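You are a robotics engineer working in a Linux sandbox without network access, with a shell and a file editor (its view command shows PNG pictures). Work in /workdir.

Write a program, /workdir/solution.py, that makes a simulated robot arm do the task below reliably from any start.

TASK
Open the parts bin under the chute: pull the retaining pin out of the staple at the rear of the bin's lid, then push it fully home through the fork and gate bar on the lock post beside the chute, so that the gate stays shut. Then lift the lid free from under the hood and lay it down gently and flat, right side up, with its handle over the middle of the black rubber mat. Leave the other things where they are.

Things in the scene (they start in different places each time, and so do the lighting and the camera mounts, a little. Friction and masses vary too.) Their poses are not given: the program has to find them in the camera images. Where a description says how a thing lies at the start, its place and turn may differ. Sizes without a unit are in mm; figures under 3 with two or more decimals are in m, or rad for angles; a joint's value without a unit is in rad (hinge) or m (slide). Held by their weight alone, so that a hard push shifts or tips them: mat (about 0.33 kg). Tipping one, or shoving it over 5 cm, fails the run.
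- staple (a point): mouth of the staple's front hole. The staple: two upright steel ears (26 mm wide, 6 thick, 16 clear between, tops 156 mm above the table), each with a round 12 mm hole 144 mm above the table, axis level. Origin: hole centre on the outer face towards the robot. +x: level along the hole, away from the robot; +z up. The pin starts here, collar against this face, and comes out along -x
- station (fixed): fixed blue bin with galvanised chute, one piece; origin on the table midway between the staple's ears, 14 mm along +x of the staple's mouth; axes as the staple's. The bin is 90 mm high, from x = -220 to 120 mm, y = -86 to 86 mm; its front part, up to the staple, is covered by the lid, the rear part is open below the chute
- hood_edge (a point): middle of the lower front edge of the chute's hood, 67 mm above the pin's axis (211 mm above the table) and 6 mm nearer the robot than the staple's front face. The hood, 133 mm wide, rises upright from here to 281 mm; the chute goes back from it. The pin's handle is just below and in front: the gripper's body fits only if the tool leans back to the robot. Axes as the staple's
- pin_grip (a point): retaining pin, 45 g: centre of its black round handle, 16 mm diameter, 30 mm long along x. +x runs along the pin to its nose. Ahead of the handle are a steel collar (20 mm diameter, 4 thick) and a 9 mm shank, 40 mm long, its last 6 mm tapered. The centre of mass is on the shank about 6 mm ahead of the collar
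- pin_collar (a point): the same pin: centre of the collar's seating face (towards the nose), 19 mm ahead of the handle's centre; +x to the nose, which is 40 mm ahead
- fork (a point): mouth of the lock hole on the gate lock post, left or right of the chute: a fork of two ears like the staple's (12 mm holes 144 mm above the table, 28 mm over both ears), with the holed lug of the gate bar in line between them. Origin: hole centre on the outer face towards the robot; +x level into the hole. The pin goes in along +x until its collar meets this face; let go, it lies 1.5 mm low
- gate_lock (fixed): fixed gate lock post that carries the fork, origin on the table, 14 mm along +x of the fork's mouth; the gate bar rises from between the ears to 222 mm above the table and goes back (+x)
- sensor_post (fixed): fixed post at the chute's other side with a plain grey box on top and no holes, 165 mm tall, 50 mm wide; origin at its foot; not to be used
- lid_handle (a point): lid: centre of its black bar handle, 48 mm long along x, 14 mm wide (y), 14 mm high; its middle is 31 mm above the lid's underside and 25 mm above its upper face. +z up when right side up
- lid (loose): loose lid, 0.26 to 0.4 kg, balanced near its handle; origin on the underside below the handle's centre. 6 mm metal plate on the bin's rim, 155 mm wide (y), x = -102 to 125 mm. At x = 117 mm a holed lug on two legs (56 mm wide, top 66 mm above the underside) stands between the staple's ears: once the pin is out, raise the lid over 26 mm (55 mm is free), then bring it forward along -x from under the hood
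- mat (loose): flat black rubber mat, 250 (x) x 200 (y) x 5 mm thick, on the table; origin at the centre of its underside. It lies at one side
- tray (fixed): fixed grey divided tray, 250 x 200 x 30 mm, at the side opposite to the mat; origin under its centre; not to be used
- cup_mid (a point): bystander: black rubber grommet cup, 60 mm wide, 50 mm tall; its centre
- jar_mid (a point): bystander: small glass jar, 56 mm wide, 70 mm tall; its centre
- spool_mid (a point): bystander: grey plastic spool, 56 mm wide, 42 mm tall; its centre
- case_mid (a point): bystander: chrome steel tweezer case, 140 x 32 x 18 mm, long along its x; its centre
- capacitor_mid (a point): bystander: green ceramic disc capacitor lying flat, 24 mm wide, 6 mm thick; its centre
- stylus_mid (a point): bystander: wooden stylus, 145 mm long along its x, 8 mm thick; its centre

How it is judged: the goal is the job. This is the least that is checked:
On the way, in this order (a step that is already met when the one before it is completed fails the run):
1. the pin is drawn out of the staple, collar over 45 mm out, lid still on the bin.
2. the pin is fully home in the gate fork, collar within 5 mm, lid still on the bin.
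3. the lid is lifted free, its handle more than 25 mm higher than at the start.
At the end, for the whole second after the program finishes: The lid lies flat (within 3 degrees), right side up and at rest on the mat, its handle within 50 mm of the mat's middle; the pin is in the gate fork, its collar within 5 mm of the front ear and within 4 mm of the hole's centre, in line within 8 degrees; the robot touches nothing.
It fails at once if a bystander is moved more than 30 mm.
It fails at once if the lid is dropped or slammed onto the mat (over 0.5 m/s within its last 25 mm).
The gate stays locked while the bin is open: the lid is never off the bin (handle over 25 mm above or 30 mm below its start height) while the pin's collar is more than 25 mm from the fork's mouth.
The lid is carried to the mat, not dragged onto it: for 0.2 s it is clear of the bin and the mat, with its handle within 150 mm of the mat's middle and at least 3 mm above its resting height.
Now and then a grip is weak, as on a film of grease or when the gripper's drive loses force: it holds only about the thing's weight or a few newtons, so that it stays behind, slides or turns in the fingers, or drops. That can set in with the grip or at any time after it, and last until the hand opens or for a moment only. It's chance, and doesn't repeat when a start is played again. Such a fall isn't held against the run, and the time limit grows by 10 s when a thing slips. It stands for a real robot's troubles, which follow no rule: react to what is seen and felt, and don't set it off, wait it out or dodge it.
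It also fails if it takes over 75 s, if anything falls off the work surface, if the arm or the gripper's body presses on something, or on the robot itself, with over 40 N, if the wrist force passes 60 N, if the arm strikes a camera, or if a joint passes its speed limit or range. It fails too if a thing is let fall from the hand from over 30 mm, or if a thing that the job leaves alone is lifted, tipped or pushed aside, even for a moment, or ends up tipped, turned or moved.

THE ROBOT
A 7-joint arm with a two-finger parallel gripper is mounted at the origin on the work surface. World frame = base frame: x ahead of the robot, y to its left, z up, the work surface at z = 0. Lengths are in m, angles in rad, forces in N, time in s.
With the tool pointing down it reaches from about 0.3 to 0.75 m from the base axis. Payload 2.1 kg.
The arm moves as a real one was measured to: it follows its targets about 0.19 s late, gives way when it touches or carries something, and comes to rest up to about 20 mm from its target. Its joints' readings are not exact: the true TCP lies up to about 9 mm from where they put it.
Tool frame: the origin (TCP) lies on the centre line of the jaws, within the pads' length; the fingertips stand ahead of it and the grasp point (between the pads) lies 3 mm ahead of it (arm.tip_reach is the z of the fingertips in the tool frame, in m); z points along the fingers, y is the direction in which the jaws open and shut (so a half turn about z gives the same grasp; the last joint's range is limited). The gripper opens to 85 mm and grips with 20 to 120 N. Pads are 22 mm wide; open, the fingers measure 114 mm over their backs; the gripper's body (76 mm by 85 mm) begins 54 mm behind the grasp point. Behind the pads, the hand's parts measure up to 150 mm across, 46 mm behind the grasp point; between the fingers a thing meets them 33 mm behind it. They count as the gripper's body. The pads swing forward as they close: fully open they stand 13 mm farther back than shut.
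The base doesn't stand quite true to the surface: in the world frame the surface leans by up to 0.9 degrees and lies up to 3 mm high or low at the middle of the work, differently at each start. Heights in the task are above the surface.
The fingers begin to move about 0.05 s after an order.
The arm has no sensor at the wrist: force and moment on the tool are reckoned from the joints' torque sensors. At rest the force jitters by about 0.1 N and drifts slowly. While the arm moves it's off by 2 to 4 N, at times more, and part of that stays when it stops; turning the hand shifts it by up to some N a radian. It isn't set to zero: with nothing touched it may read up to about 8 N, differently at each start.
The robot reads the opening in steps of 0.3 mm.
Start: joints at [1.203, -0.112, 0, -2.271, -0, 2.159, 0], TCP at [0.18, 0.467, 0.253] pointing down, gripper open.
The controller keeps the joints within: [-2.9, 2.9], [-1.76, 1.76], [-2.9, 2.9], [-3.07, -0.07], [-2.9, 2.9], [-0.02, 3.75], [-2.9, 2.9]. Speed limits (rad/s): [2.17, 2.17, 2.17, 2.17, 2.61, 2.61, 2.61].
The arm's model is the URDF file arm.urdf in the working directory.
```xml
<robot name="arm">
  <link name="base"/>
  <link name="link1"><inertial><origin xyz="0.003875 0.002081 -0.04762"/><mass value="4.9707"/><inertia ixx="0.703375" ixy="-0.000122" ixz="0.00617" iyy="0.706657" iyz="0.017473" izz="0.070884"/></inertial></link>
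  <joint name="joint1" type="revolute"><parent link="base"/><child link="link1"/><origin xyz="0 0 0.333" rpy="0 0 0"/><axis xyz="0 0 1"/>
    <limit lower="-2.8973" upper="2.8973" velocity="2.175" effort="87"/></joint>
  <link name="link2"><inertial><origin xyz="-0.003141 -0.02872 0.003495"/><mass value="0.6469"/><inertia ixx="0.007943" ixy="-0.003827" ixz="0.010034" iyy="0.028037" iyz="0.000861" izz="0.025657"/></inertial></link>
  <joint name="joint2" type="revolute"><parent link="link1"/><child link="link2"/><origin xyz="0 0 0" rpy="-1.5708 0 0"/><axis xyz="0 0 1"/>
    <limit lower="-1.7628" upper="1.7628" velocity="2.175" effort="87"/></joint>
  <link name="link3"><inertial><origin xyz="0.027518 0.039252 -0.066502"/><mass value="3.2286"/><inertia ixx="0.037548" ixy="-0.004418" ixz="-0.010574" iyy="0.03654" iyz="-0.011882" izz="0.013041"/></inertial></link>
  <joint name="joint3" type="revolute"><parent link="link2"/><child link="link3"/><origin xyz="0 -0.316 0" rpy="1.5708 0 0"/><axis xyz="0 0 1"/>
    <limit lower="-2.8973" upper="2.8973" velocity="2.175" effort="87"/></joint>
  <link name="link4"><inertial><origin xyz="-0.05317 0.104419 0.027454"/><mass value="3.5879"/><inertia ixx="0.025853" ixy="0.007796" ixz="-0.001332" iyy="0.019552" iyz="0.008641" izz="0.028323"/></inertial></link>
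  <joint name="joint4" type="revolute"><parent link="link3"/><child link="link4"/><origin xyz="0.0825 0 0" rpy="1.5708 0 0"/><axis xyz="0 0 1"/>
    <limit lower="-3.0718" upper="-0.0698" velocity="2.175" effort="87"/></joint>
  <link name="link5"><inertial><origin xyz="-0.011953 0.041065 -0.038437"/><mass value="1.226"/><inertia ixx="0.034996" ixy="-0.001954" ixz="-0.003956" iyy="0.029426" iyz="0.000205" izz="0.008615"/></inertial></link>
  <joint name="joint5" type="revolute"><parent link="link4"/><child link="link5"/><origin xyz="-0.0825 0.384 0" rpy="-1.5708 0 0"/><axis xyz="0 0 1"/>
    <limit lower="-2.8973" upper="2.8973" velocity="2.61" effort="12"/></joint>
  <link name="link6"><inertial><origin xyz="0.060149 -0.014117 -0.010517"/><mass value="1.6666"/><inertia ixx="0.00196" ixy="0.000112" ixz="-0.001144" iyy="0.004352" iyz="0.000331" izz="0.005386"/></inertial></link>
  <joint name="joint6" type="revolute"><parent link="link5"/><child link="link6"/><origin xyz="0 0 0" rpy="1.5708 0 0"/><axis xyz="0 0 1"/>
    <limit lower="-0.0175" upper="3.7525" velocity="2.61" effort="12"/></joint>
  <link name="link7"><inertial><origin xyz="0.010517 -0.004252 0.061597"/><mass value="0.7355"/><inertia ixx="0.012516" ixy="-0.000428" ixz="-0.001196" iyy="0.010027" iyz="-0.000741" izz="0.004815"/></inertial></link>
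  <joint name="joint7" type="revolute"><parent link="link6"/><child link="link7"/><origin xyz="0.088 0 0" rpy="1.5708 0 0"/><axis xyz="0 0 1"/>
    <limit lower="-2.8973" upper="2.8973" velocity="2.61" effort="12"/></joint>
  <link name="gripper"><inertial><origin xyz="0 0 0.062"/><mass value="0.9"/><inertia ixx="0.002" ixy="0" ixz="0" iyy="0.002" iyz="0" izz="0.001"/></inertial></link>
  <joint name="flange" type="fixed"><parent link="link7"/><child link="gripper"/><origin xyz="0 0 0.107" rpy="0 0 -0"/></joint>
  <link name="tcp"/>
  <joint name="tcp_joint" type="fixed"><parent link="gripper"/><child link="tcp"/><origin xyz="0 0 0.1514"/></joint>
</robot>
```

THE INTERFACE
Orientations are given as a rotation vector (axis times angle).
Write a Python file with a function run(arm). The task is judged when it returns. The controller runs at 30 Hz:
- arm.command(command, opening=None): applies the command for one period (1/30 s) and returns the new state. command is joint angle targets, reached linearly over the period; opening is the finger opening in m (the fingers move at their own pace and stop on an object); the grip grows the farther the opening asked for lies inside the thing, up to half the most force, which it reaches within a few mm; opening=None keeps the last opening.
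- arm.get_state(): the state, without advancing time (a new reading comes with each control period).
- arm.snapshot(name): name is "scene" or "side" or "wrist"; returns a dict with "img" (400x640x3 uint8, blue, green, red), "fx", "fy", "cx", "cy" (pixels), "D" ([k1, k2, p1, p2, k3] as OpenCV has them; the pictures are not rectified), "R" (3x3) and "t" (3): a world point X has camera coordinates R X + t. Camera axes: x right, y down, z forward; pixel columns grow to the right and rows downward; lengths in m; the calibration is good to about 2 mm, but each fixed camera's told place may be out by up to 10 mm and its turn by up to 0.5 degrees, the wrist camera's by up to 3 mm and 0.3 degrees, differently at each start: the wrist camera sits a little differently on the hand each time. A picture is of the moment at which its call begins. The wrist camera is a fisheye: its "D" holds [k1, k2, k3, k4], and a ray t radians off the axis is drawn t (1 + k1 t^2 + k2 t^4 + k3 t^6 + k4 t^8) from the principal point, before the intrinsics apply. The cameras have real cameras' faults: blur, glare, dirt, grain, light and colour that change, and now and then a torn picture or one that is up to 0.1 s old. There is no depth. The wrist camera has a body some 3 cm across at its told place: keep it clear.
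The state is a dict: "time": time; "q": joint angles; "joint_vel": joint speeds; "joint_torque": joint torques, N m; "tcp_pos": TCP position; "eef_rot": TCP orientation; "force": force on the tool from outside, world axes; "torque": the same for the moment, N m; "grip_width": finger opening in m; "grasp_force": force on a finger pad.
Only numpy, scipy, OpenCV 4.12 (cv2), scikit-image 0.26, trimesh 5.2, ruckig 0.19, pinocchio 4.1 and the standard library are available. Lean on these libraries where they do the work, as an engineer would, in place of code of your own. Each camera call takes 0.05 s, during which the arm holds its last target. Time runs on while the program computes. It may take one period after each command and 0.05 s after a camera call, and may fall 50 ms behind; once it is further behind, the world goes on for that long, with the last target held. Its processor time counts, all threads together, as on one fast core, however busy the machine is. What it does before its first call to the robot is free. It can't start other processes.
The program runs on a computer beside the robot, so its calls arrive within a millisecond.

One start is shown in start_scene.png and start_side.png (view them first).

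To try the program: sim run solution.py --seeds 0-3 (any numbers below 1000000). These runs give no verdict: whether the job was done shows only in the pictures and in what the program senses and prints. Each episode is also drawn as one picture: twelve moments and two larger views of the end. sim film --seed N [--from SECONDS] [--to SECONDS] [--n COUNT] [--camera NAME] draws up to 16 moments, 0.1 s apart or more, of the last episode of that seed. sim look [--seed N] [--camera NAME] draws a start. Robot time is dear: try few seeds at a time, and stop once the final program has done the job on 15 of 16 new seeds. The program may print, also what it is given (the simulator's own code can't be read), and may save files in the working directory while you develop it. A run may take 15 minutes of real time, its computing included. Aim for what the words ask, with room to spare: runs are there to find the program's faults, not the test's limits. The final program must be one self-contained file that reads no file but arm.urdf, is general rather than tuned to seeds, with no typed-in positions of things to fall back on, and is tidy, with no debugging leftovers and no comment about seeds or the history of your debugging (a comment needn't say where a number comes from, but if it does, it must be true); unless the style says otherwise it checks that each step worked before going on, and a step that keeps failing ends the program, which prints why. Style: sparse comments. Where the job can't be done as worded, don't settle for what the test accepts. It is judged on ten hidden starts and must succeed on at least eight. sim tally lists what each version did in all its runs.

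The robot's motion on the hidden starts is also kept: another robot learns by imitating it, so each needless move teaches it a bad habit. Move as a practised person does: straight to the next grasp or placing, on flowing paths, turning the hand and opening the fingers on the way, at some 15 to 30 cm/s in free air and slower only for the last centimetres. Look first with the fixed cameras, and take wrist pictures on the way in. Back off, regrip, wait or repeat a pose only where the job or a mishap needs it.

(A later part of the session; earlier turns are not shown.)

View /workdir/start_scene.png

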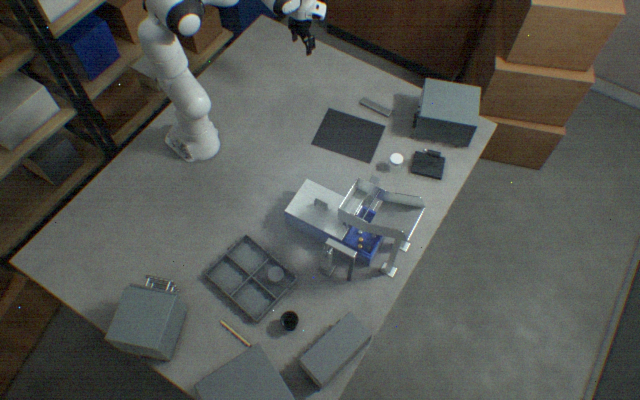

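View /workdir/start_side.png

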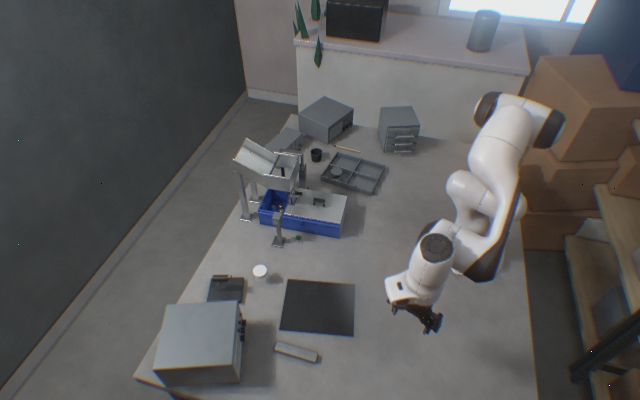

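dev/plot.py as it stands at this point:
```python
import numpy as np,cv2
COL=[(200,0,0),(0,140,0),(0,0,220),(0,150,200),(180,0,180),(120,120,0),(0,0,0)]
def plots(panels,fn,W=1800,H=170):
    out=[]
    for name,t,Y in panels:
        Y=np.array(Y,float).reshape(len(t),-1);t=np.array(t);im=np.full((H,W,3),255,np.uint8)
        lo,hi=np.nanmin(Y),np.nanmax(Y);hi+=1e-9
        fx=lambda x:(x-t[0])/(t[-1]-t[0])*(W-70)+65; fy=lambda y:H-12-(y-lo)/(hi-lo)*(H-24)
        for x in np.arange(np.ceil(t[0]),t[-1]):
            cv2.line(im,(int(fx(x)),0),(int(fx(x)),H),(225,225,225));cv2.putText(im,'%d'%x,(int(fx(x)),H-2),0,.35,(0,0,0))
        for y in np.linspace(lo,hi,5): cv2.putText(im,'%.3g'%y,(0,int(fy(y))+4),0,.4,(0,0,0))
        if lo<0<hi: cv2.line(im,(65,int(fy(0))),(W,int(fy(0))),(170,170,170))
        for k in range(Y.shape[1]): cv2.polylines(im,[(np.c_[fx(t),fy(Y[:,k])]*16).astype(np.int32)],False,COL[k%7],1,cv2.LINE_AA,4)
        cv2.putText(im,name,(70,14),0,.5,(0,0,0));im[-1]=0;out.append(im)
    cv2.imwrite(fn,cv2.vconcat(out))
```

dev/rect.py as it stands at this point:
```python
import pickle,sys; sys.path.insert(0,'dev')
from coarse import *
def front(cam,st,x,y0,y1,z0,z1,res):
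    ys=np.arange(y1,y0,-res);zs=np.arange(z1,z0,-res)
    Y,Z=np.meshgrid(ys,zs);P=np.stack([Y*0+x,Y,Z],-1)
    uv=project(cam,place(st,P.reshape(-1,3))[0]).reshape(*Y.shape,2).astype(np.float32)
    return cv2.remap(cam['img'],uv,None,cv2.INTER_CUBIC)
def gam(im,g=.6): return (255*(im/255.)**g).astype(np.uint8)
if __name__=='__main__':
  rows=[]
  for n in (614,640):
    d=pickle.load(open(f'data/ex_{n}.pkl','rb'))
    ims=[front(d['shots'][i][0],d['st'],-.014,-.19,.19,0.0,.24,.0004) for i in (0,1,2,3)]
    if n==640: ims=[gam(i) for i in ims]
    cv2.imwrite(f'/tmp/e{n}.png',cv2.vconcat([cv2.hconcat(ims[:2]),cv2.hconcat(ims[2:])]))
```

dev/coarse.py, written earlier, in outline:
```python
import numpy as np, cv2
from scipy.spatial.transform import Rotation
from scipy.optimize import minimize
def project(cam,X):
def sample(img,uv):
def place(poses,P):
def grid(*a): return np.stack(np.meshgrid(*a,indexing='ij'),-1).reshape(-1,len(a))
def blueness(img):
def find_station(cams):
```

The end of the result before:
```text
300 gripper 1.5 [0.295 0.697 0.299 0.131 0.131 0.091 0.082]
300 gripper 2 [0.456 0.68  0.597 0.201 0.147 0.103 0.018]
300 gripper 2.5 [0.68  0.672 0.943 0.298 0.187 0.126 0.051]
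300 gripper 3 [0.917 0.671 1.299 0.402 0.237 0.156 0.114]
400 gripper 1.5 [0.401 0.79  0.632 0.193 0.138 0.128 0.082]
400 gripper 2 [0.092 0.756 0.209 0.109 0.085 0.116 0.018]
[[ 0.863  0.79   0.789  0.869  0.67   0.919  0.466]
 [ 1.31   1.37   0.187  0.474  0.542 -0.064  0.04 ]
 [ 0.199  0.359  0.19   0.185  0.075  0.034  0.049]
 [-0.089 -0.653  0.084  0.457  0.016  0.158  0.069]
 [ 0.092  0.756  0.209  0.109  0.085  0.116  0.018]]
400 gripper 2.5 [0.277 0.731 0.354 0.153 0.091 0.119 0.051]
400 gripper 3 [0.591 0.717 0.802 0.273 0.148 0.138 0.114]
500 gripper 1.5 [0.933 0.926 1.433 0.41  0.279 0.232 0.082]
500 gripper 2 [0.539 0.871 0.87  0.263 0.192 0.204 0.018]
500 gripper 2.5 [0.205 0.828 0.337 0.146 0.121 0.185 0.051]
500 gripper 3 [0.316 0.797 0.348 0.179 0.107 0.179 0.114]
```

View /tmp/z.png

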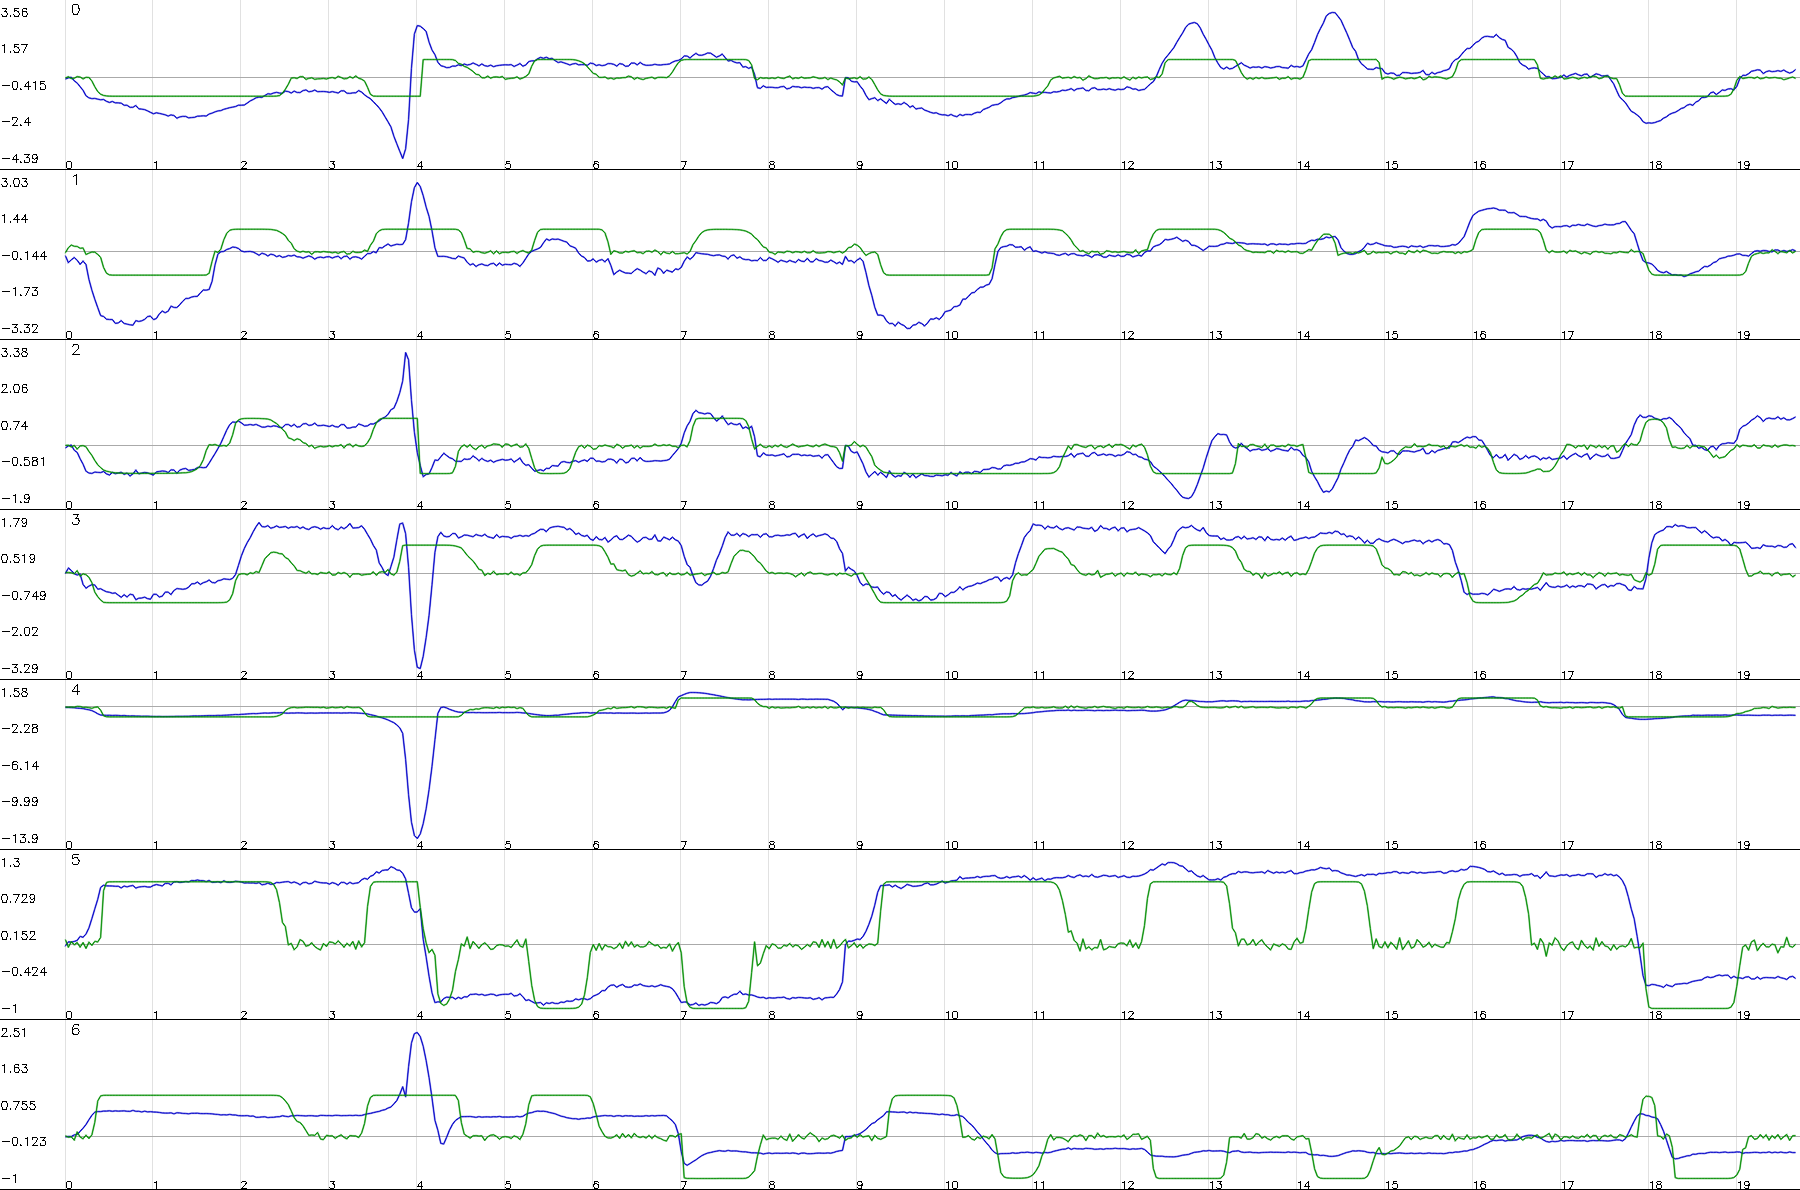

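```bash
cd /workdir; cat > dev/plant.py <<'E'
import numpy as np,pinocchio as pin
class Plant:
    tip_reach=.022
    def __init__(s,seed=0,q=None):
        r=np.random.default_rng(seed);s.r=r
        s.m=pin.buildModelFromUrdf('arm.urdf');s.d=s.m.createData()
        s.q=np.array([1.203,-.1075,0,-2.27,0,2.159,0]) if q is None else q.copy();s.v=np.zeros(7);s.t=0
        s.f=np.array([.86,.8,.79,.87,.67,.92,.47])*r.uniform(.75,1.25,7)
        s.b=np.array([1.3,1.3,.2,.5,.5,0,.04]);s.arm=np.array([.2,.3,.19,.19,.075,.04,.05])
        s.g=np.array([.1,-.8,.1,.5,.02,.15,.07])*r.uniform(0,1.5,7)
        s.h=[s.q.copy()]*21;s.log=[]
    def adv(s,u,n):
        Kq=np.array([40,30,50,25,35,25,10.]);Dq=np.array([4,6,5,5,3,2,1.]);dt=1/300;u0=s.h[-1]
        J=pin.computeFrameJacobian(s.m,s.d,s.q,s.m.getFrameId('gripper'),pin.LOCAL_WORLD_ALIGNED)
        P=J[:3].T@J[:3];W=J[3:].T@J[3:];K=np.diag(Kq)+400*P+15*W;D=np.diag(Dq+s.b)+37*P+2*W
        M=pin.crba(s.m,s.d,s.q);M=np.triu(M)+np.triu(M,1).T+np.diag(s.arm);A=np.linalg.inv(M+dt*D);fr=np.zeros(7)
        for i in range(n):
            s.h.append(u0+(u-u0)*(i+1)/n);s.h.pop(0)
            c=pin.nonLinearEffects(s.m,s.d,s.q,s.v).copy()-pin.computeGeneralizedGravity(s.m,s.d,s.q)
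            v=A@(M@s.v+dt*(K@(s.h[0]-s.q)-s.g-c))+dt*A@fr
            for it in range(6):
                for j in range(7):
                    f=min(max(fr[j]-v[j]/(dt*A[j,j]),-s.f[j]),s.f[j]);v+=dt*A[:,j]*(f-fr[j]);fr[j]=f
            s.v=v;s.q=s.q+dt*v;s.t+=dt
    def get_state(s):
        pin.framesForwardKinematics(s.m,s.d,s.q);M=s.d.oMf[s.m.getFrameId('tcp')]
        return dict(time=s.t,q=s.q+s.r.normal(0,3e-5,7),joint_vel=s.v+s.r.normal(0,.002,7),tcp_pos=M.translation.copy(),eef_rot=pin.log3(M.rotation),force=np.zeros(3),torque=np.zeros(3),grip_width=.085,grasp_force=0)
    def command(s,u,opening=None): s.adv(np.array(u),10);return s.get_state()
    def snapshot(s,n): s.adv(s.h[-1],15)
E
cat > dev/ctl.py <<'E'
import sys;sys.path.insert(0,'dev')
from plant import *;from plot import plots
from scipy.spatial.transform import Rotation
from scipy.interpolate import CubicSpline
model=pin.buildModelFromUrdf('arm.urdf'); data=model.createData(); FID=model.getFrameId('tcp');FL=model.getFrameId('gripper')
def fk(q):
    pin.framesForwardKinematics(model,data,q); M=data.oMf[FID]; return M.translation.copy(),M.rotation.copy()
def ik(p,R,q):
    q=q.copy();Wi=np.diag([1,1,.3,1,.6,1,1.])
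    for i in range(30):
        p0,R0=fk(q); e=np.r_[p-p0,pin.log3(R@R0.T)]
        J=pin.computeFrameJacobian(model,data,q,FID,pin.LOCAL_WORLD_ALIGNED)
        q+=Wi@J.T@np.linalg.solve(J@Wi@J.T+1e-5*np.eye(6),e)
        if np.abs(e).max()<1e-6: break
    return q
def tool(yaw,lean): return Rotation.from_euler('ZYX',[yaw,-lean,np.pi]).as_matrix()
def ref():
    q=np.array([1.203,-.1075,0,-2.27,0,2.159,0]);Q=[q]*5
    for p1,T in (([.55,0,.2],2.6),([.61,0,.144],1),([.61,0,.144],.6),([.555,0,.144],1),([.57,.14,.145],1.1),([.572,.142,.143],.5),([.572,.142,.143],.3),([.63,.142,.143],1.6),([.63,.142,.143],1)):
        p0,R0=fk(q);w=pin.log3(tool(.15,.55)@R0.T);n=int(T*30)
        for i in range(1,n+1):
            u=i/n;u=u**3*(10-15*u+6*u*u);q=ik(p0+u*(p1-p0),pin.exp3(u*w)@R0,q);Q.append(q)
    return CubicSpline(np.arange(len(Q))/30,np.array(Q))
S=ref()
Kq=np.array([40,30,50,25,35,25,10.]);Dq=np.array([4,6,5,5,3,2,1.])+[1.3,1.3,.2,.5,.5,0,.04];F=np.array([.86,.8,.79,.87,.67,.92,.47]);AR=np.array([.2,.3,.19,.19,.075,.04,.05])
def sim(par,seed,snap=False):
    kp,kd,ki,ff,eps,lam=par
    pl=Plant(seed);s=pl.get_state();I=np.zeros(7);E=[];T=[];V=[];k=0
    while s['time']<S.x[-1]-.2:
        k+=1;t=s['time'];tl=t+.1;q,v,a=S(tl),S(tl,1),S(tl,2)
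        e=S(t)-s['q'];ev=S(t,1)-s['joint_vel']
        J=pin.computeFrameJacobian(model,data,q,FL,pin.LOCAL_WORLD_ALIGNED)
        P=J[:3].T@J[:3];W=J[3:].T@J[3:];K=np.diag(Kq)+400*P+15*W;D=np.diag(Dq)+37*P+2*W
        ep=e+kd*ev
        I+=ki/30*K@np.clip(e,-.004,.004)
        tau=pin.rnea(model,data,q,v,a).copy()-pin.computeGeneralizedGravity(model,data,q)+AR*a+D@v+ff*F*np.tanh((v+lam*ep)/eps)+I
        s=pl.command(q+np.linalg.solve(K,tau)+kp*ep)
        if snap and k%8==0: pl.snapshot('');s=pl.get_state()
        E.append(s['tcp_pos']-fk(S(s['time']))[0]);T.append(s['time']);V.append(s['joint_vel'])
    return np.array(T),np.array(E)*1e3,np.array(V)
def cost(par):
    c=0
    for seed in range(3):
        T,E,V=sim(par,seed,seed==2);c+=np.sqrt((E[T>3.2]**2).sum(1).mean())/3
    return c
if __name__=='__main__':
    from scipy.optimize import minimize
    x=np.log([1,.05,3,.8,.01,4]);print(cost(np.exp(x)))
    r=minimize(lambda x:cost(np.exp(x)),x,method='Nelder-Mead',options=dict(maxfev=90,initial_simplex=np.vstack([x,x+.4*np.eye(6)])));print(np.exp(r.x),r.fun)
    P=[]
    for seed in (3,4,5):
        T,E,V=sim(np.exp(r.x),seed,seed==5);P+=[('e',T,E.clip(-3,3)),('v',T,V.clip(-.3,.3))]
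    plots(P,'/tmp/z.png')
E
time OMP_NUM_THREADS=1 python dev/ctl.py
```

View /tmp/z.png

```text
0.8155867995123076
[8.92963252e-01 9.02068517e-02 6.39871078e+00 9.83826526e-01
 1.49590610e-03 4.86619998e+00] 0.49651996799824816

real	2m26.619s
user	2m24.609s
sys	0m0.232s
```

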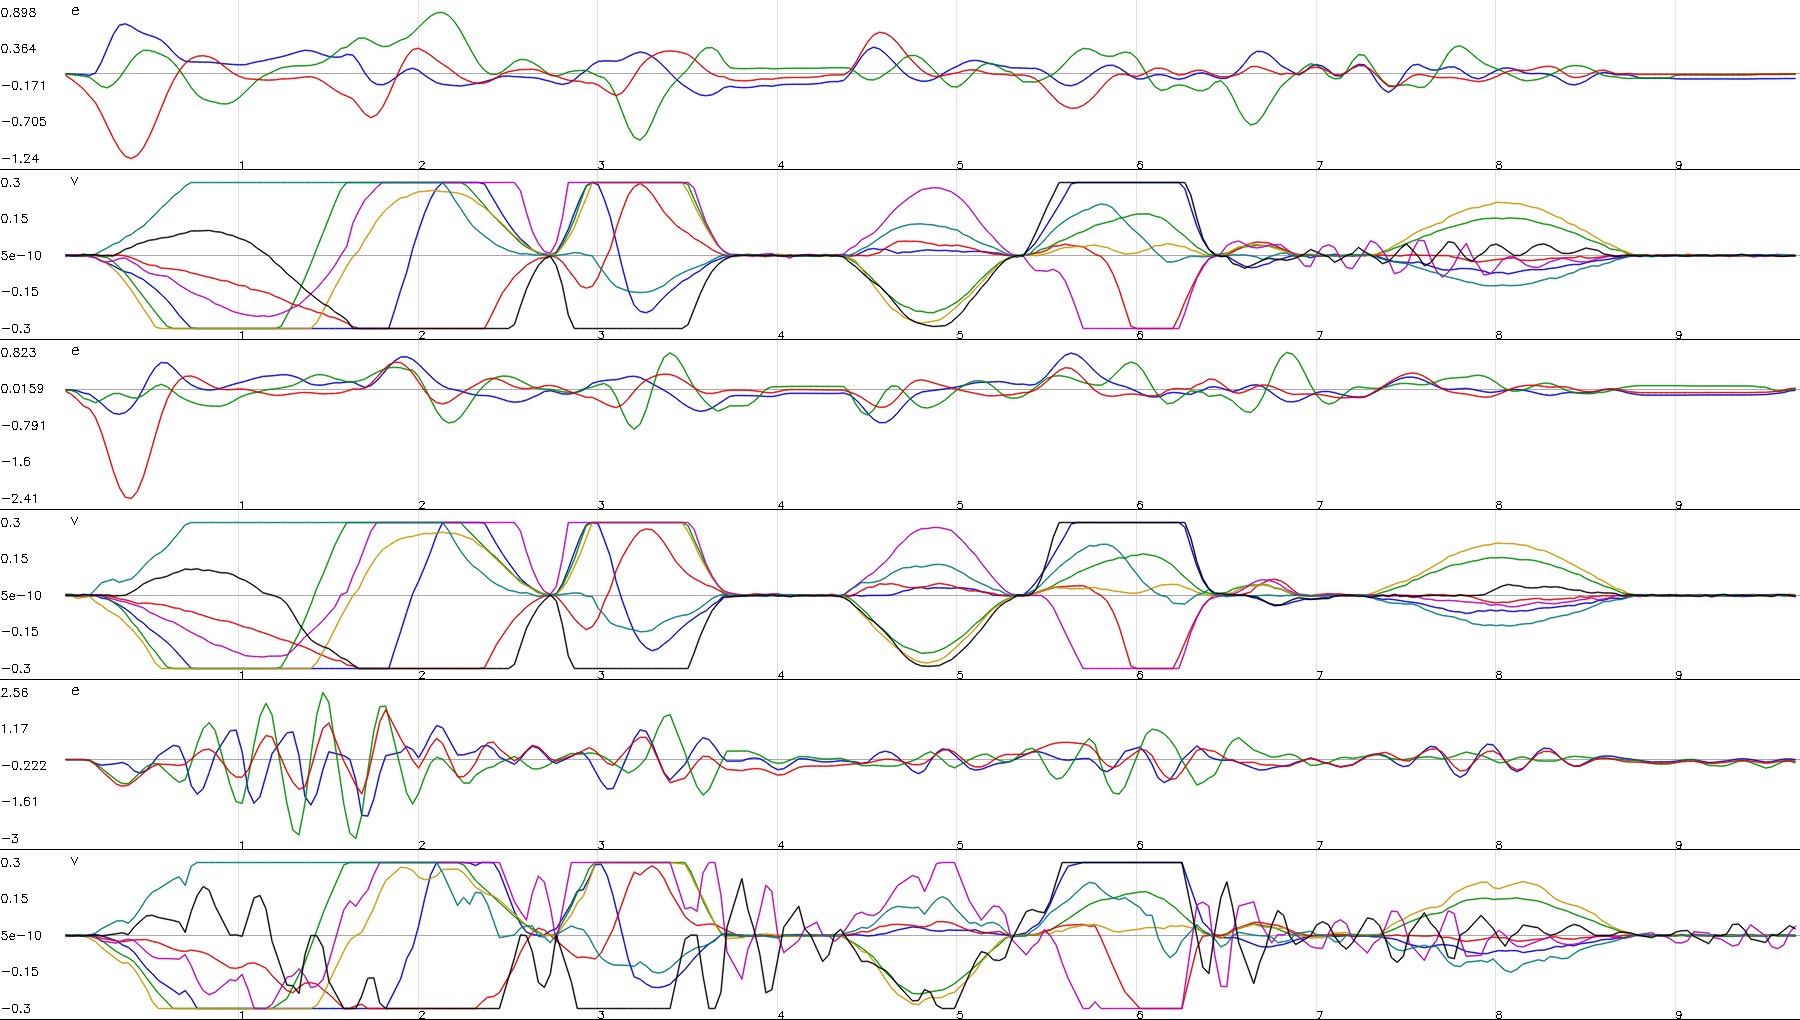

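```bash
cd /workdir; cat > dev/geo.py <<'E'
import pickle,sys; sys.path.insert(0,'dev')
from rect import *
from scipy.optimize import least_squares
# zoomed crops with pixel grid for hand measurement
d=pickle.load(open('data/ex_640.pkl','rb'));e=pickle.load(open('data/ex_614.pkl','rb'))
def crop(c,x0,y0,w,h,s,g):
    im=cv2.resize(gam(c['img'],g)[y0:y0+h,x0:x0+w],None,fx=s,fy=s,interpolation=cv2.INTER_CUBIC)
    for x in range(x0,x0+w,10): cv2.line(im,(int((x-x0+.5)*s),0),(int((x-x0+.5)*s),8),(0,0,255)); x%20 or cv2.putText(im,str(x),(int((x-x0)*s)-8,20),0,.4,(0,255,255))
    for y in range(y0,y0+h,10): cv2.line(im,(0,int((y-y0+.5)*s)),(8,int((y-y0+.5)*s)),(0,0,255)); cv2.putText(im,str(y),(10,int((y-y0+.5)*s)+4),0,.4,(0,255,255))
    return im
cv2.imwrite('/tmp/z.png',cv2.hconcat([crop(d['shots'][3][0],280,130,80,190,6,.6),crop(d['shots'][2][0],390,130,90,190,6,.6),crop(e['shots'][3][0],70,160,150,190,6,1)]))
E
python dev/geo.py
```

View /tmp/z.png

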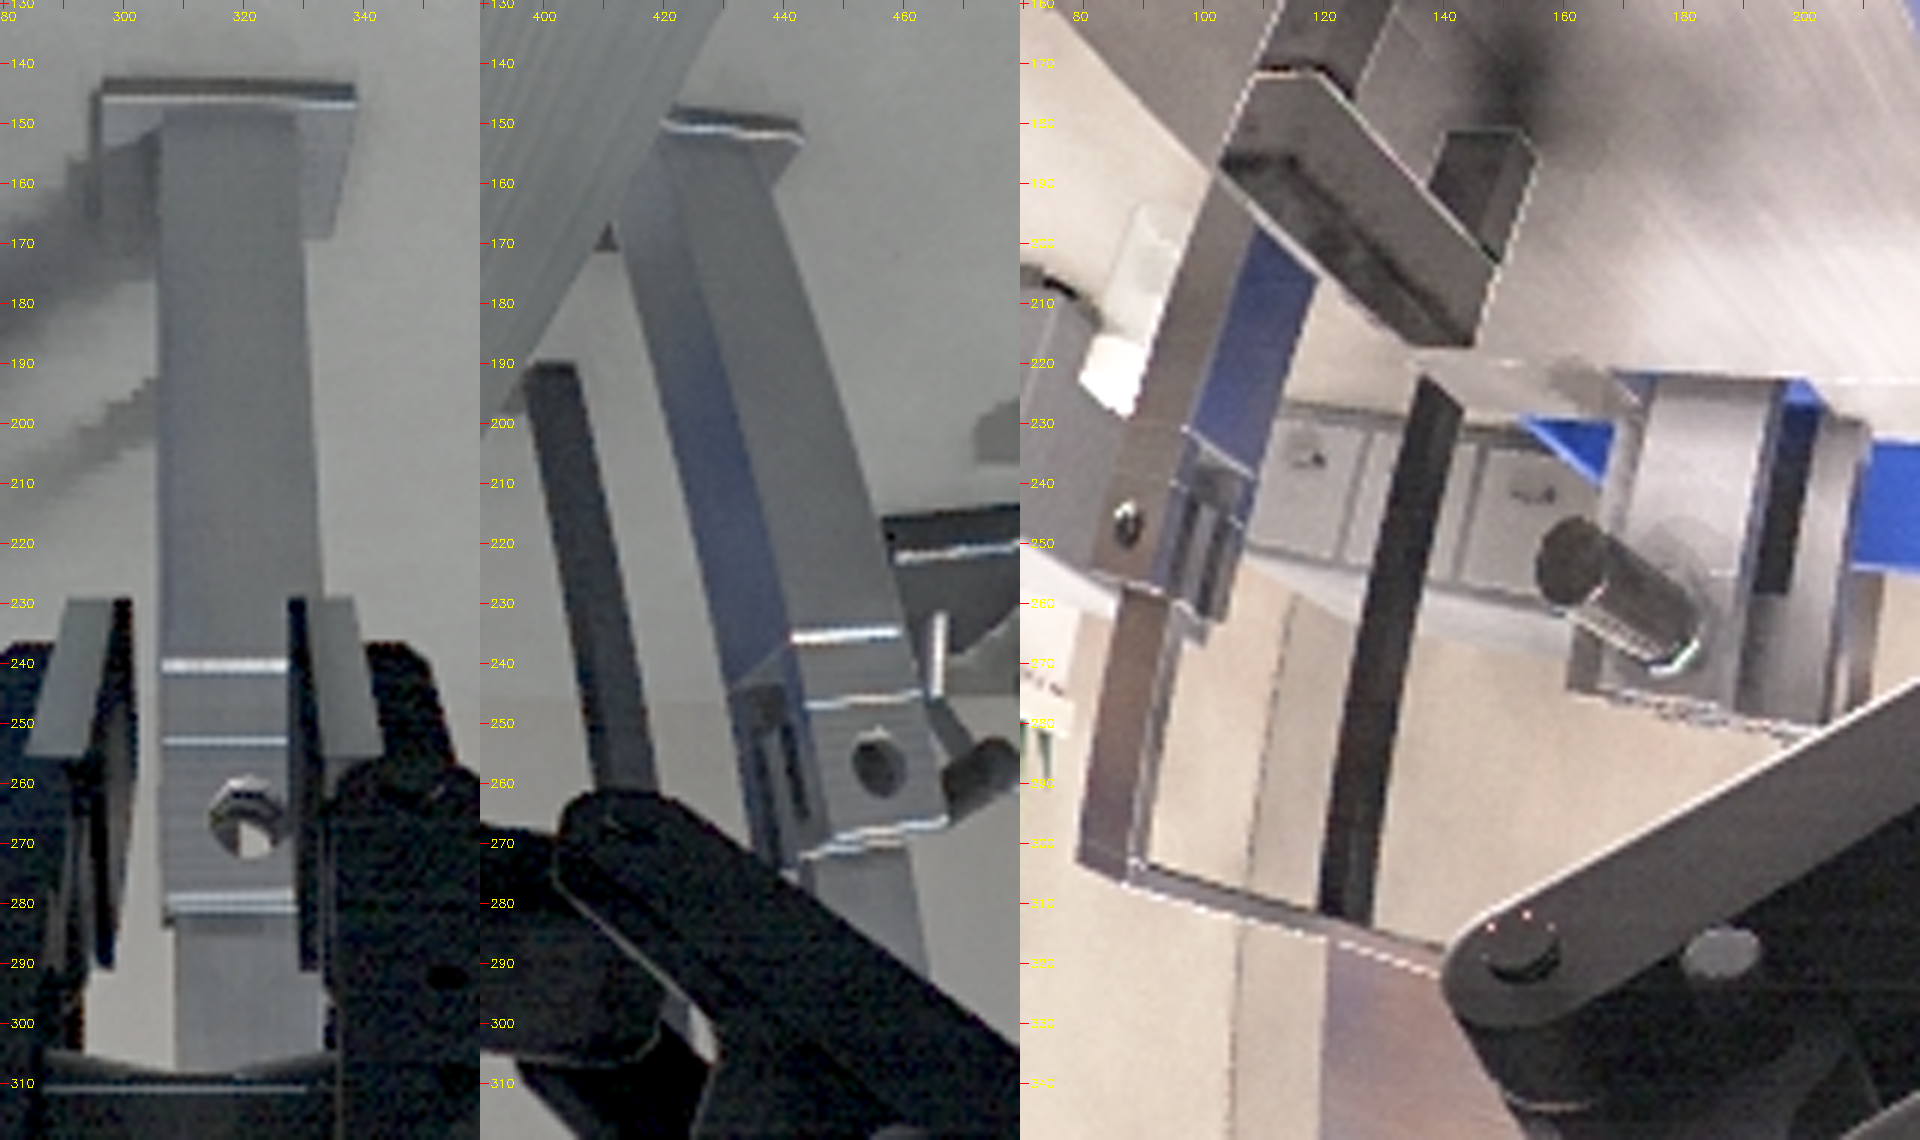

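```bash
cd /workdir; cat > dev/trk.py <<'E'
import numpy as np, cv2, itertools
from scipy.spatial.transform import Rotation
from coarse import project, place, grid
BIN,LID,PIN,GATE=range(4)
BOXES=[
 (BIN,-220,120,-80,80,0,90),
 (BIN,-14,-8,-13,13,90,156),
 (LID,-219,8,-77.5,77.5,90,96),
 (LID,-141,-93,-7,7,114,128),
 (LID,-141,-131,-7,7,96,114),
 (LID,-103,-93,-7,7,96,114),
 (LID,-3,3,-28,28,96,156),
 (GATE,-25,25,-25,25,0,6),
 (GATE,-17,17,-13,13,6,120),
 (GATE,-14,-8,-13,13,120,156),
 (GATE,8,14,-13,13,120,156),
 (GATE,-3,3,-12,12,132,222),
 (GATE,114,126,-6,6,0,216),
]
def rz(a): c,s=np.cos(a),np.sin(a); return np.array([[c,-s,0],[s,c,0],[0,0,1]])
def box_edges(b,step=.004):
    lo,hi=np.array(b[1::2])/1e3,np.array(b[2::2])/1e3
    for k in range(3):
        i,j=(k+1)%3,(k+2)%3
        for a,c in itertools.product((0,1),(0,1)):
            p=lo.copy();p[i]=(lo,hi)[a][i];p[j]=(lo,hi)[c][j];q=p.copy();q[k]=hi[k]
            yield p,q
def draw(cam,Rs,ps,gate,boxes=BOXES,s=3,g=1):
    im=cv2.resize((255*(cam['img']/255.)**g).astype(np.uint8),None,fx=s,fy=s,interpolation=cv2.INTER_CUBIC)
    for b in boxes:
        for p,q in box_edges(b):
            P=np.linspace(p,q,max(3,int(np.linalg.norm(p-q)/.004)))
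            if b[0]==GATE: P=P@rz(gate[2]).T+[gate[0],gate[1],0]
            for u in project(cam,P@Rs.T+ps): cv2.circle(im,tuple(((u+.5)*s-.5).round().astype(int)),1,(0,255,0),-1)
    return im
E
python - <<'E'
import pickle,sys;sys.path.insert(0,'dev')
from trk import *
d=pickle.load(open('data/ex_640.pkl','rb'));e=pickle.load(open('data/ex_614.pkl','rb'))
from rect import gam
def crop(c,x0,y0,w,h,s,g):
    im=cv2.resize(gam(c['img'],g)[y0:y0+h,x0:x0+w],None,fx=s,fy=s,interpolation=cv2.INTER_CUBIC)
    for x in range(x0,x0+w,10): cv2.line(im,(int((x-x0+.5)*s),0),(int((x-x0+.5)*s),8),(0,0,255)); x%20 or cv2.putText(im,str(x),(int((x-x0)*s)-8,20),0,.4,(0,255,255))
    for y in range(y0,y0+h,10): cv2.line(im,(0,int((y-y0+.5)*s)),(8,int((y-y0+.5)*s)),(0,0,255)); cv2.putText(im,str(y),(10,int((y-y0+.5)*s)+4),0,.4,(0,255,255))
    return im
cv2.imwrite('/tmp/z.png',cv2.hconcat([crop(d['shots'][0][0],150,40,250,290,4,.6),crop(e['shots'][0][0],140,40,220,290,4,1)]))
E
```

View /tmp/z.png

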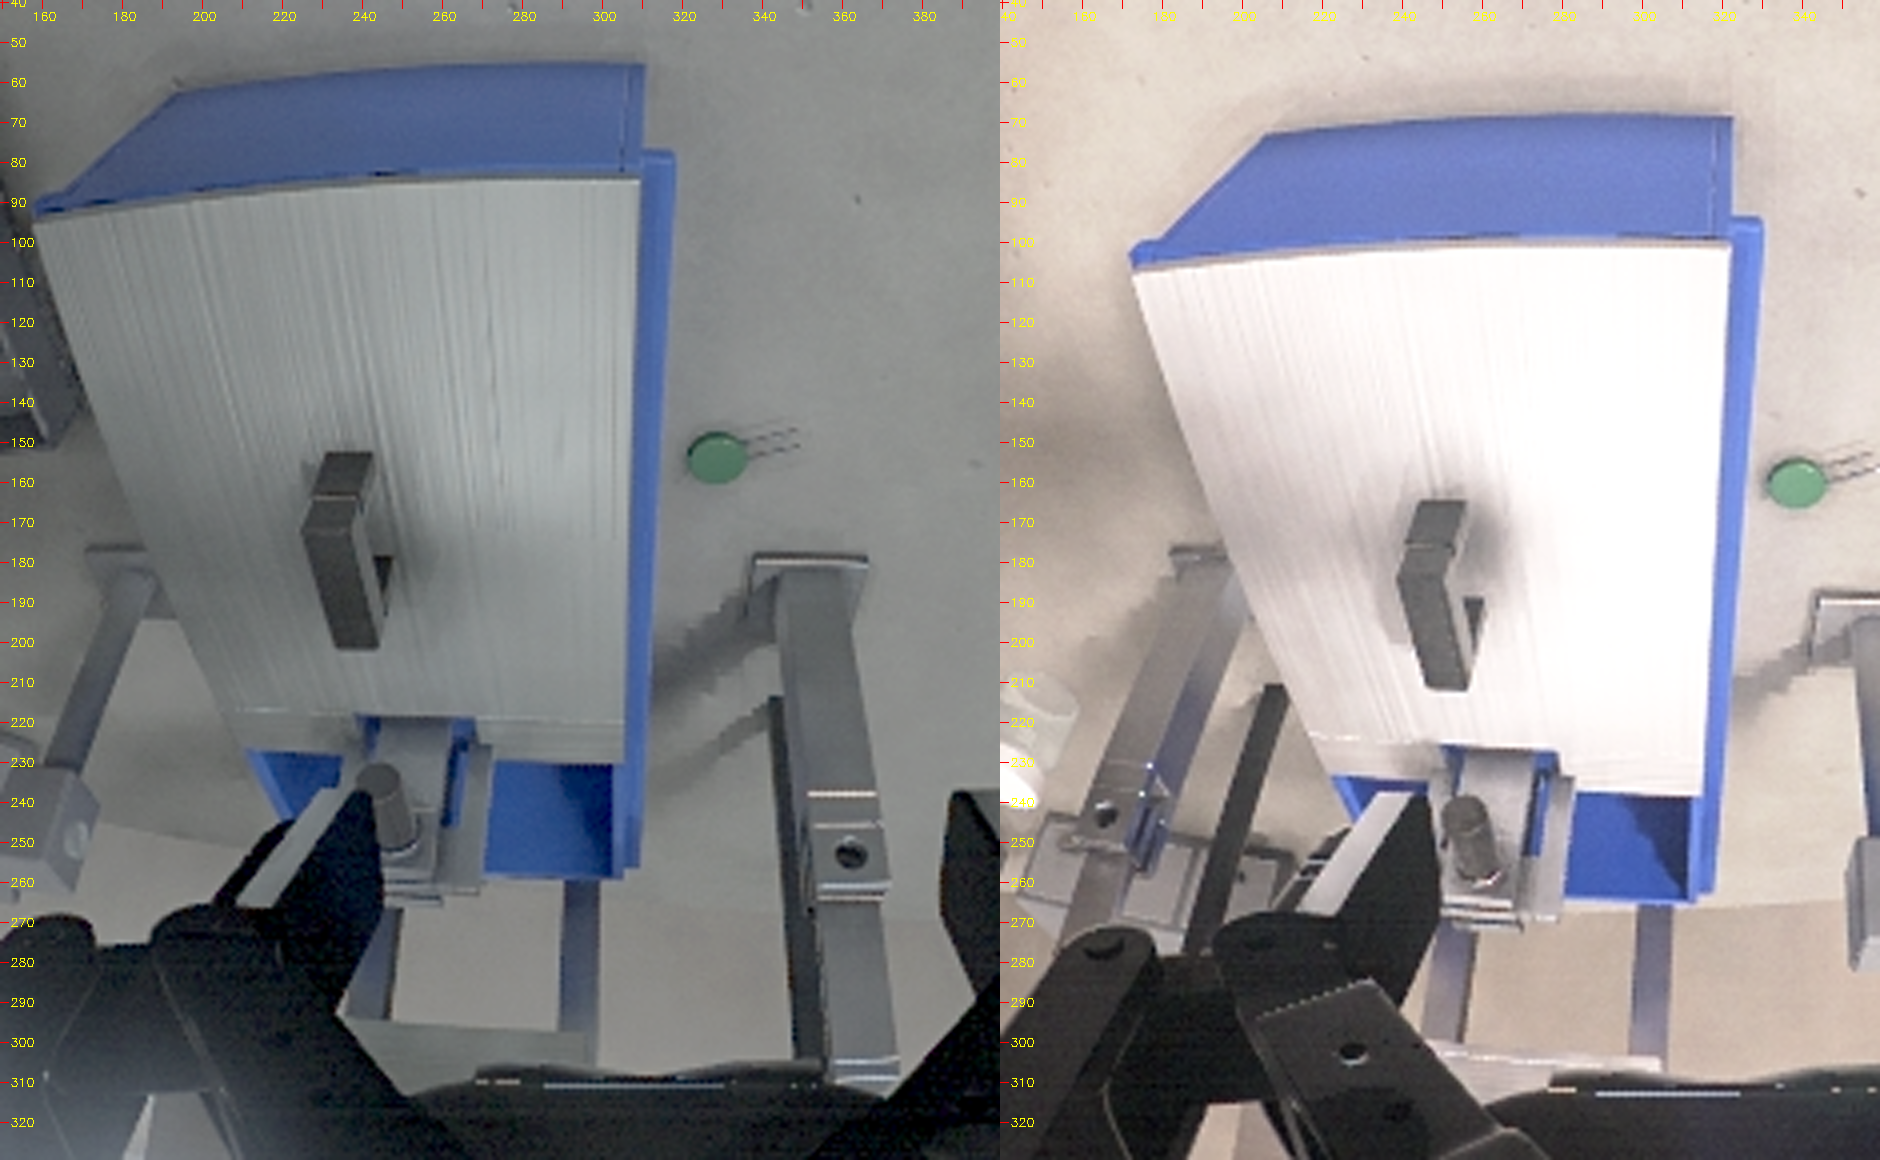

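```bash
cd /workdir; python - <<'E'
import pickle,sys;sys.path.insert(0,'dev')
from trk import *
from scipy.optimize import least_squares
np.set_printoptions(precision=1,suppress=True)
d=pickle.load(open('data/ex_640.pkl','rb'));st=d['st'];cam=d['shots'][0][0]
def W(x,P): return np.array(P)/1e3@Rotation.from_rotvec(x[3:6]).as_matrix().T+x[:3]
def res(x):
    w=x[6]
    C=[((-219,77.5,96),(309,84.5)),((-219,-77.5,96),(157.5,95)),((8,77.5,96),(305.5,230.5)),((8,-77.5,96),(210.5,226)),((-93,7,128),(243.5,201.5)),((-93,-7,128),(233.5,201.5)),((-141,-7,128),(225,172)),((-48,0,142.5),(243.8,236.5)),((-220,w,0),(310.5,55.5)),((-220,-w,0),(193,63)),((120,w,90),(304.5,259))]
    return (project(cam,W(x,[c[0] for c in C]))-[c[1] for c in C]).ravel()
r=least_squares(res,[st[0],st[1],0,0,0,st[2],80]);x=r.x;print(st,x[:6]*1e3,x[6],r.fun)
def bp(cam,uv,k,val):
    f=lambda a:np.insert(a,k,val)
    return f(least_squares(lambda a:project(cam,W(x,f(a)))-uv,[0,100.]).x)
for n,uv,k,v in [('ledge f',(318,78),1,86),('ledge f top',(318,80),1,86),('ledge r',(309,256),1,86),('hole',(362.3,252.8),2,144),('base',(337.5,178),2,0),('base',(366,178),2,0),('base top',(337.7,180.3),2,6),('base r',(363,199),2,6),('col',(343.7,183),2,6),('col',(361,183),2,6),('rod',(342,213.5),2,0),('notch',(238,218),2,96),('notch',(268,218.7),2,96),('leg',(231,152.5),2,96),('leg',(242,152.5),2,96),('leg2',(247,178.5),2,96),('eartop',(353.5,260.5),2,156),('eartop',(371.5,260.5),2,156)]: print(n,bp(cam,uv,k,v))
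h=bp(cam,(362.3,252.8),2,144)
for uv in [(351.5,238),(368.5,238),(352,246),(370,246)]: print(bp(cam,uv,0,h[0]))
print('other views')
for i,pts in ((3,[('hole',(320.3,266),2,144),('base',(296.5,142.5),2,0),('base',(338.5,143.5),2,0),('br',(335,169),2,6),('col',(306.5,148.5),2,6),('col',(329,149),2,6)]),(2,[('hole',(456.2,257),2,144),('rod',(397,190),2,0),('rod',(405.5,190.3),2,0),('base',(443.5,150.5),2,0),('col',(441.5,235.5),2,120),('col',(459.5,234.7),2,120),('colr',(431,244),2,120)])):
    for n,uv,k,v in pts: print(i,n,bp(d['shots'][i][0],uv,k,v))
E
```

```text
[ 0.6 -0.   0.2] [645.  -19.1   5.2  -6.   -1.5 182.5] 77.09129191486333 [ 0.5  0.2  0.2  0.6  0.2 -0.5 -1.1  0.4  1.   1.  -0.5  0.7 -1.2 -0.4
  0.1 -2.2 -0.1 -0.1  0.3 -0.1  0.6  0.5]
ledge f [-210.8   86.    56.7]
ledge f top [-209.8   86.    60.1]
ledge r [207.9  86.   36.3]
hole [ -7.7 156.3 144. ]
base [ -9.8 130.6   0. ]
base [-12.1 180.8   0. ]
base top [-10.2 130.5   6. ]
base r [ 37.2 183.7   6. ]
col [ -4.  141.6   6. ]
col [ -5.3 172.1   6. ]
rod [ 90.4 150.7   0. ]
notch [-18.2 -22.7  96. ]
notch [-18.9  22.8  96. ]
leg [-140.    -7.3   96. ]
leg [-139.8    5.6   96. ]
leg2 [-99.7   5.3  96. ]
eartop [ -8.1 142.6 156. ]
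eartop [ -6.7 168.3 156. ]
[ -7.7 143.2 119.5]
[ -7.7 168.4 119.7]
[ -7.7 142.6 132.8]
[ -7.7 168.8 133.2]
other views
3 hole [ -8.5 156.6 144. ]
3 base [-12.3 132.4   0. ]
3 base [-12.4 182.1   0. ]
3 br [ 30.1 182.6   6. ]
3 col [ -8.6 144.3   6. ]
3 col [ -8.7 170.8   6. ]
2 hole [-17.6 150.9 144. ]
2 rod [ 84.2 144.8   0. ]
2 rod [ 84.5 159.8   0. ]
2 base [-14.8 181.1   0. ]
2 col [-18.5 137.5 120. ]
2 col [-17.5 161.9 120. ]
2 colr [  5.3 137.1 120. ]
```

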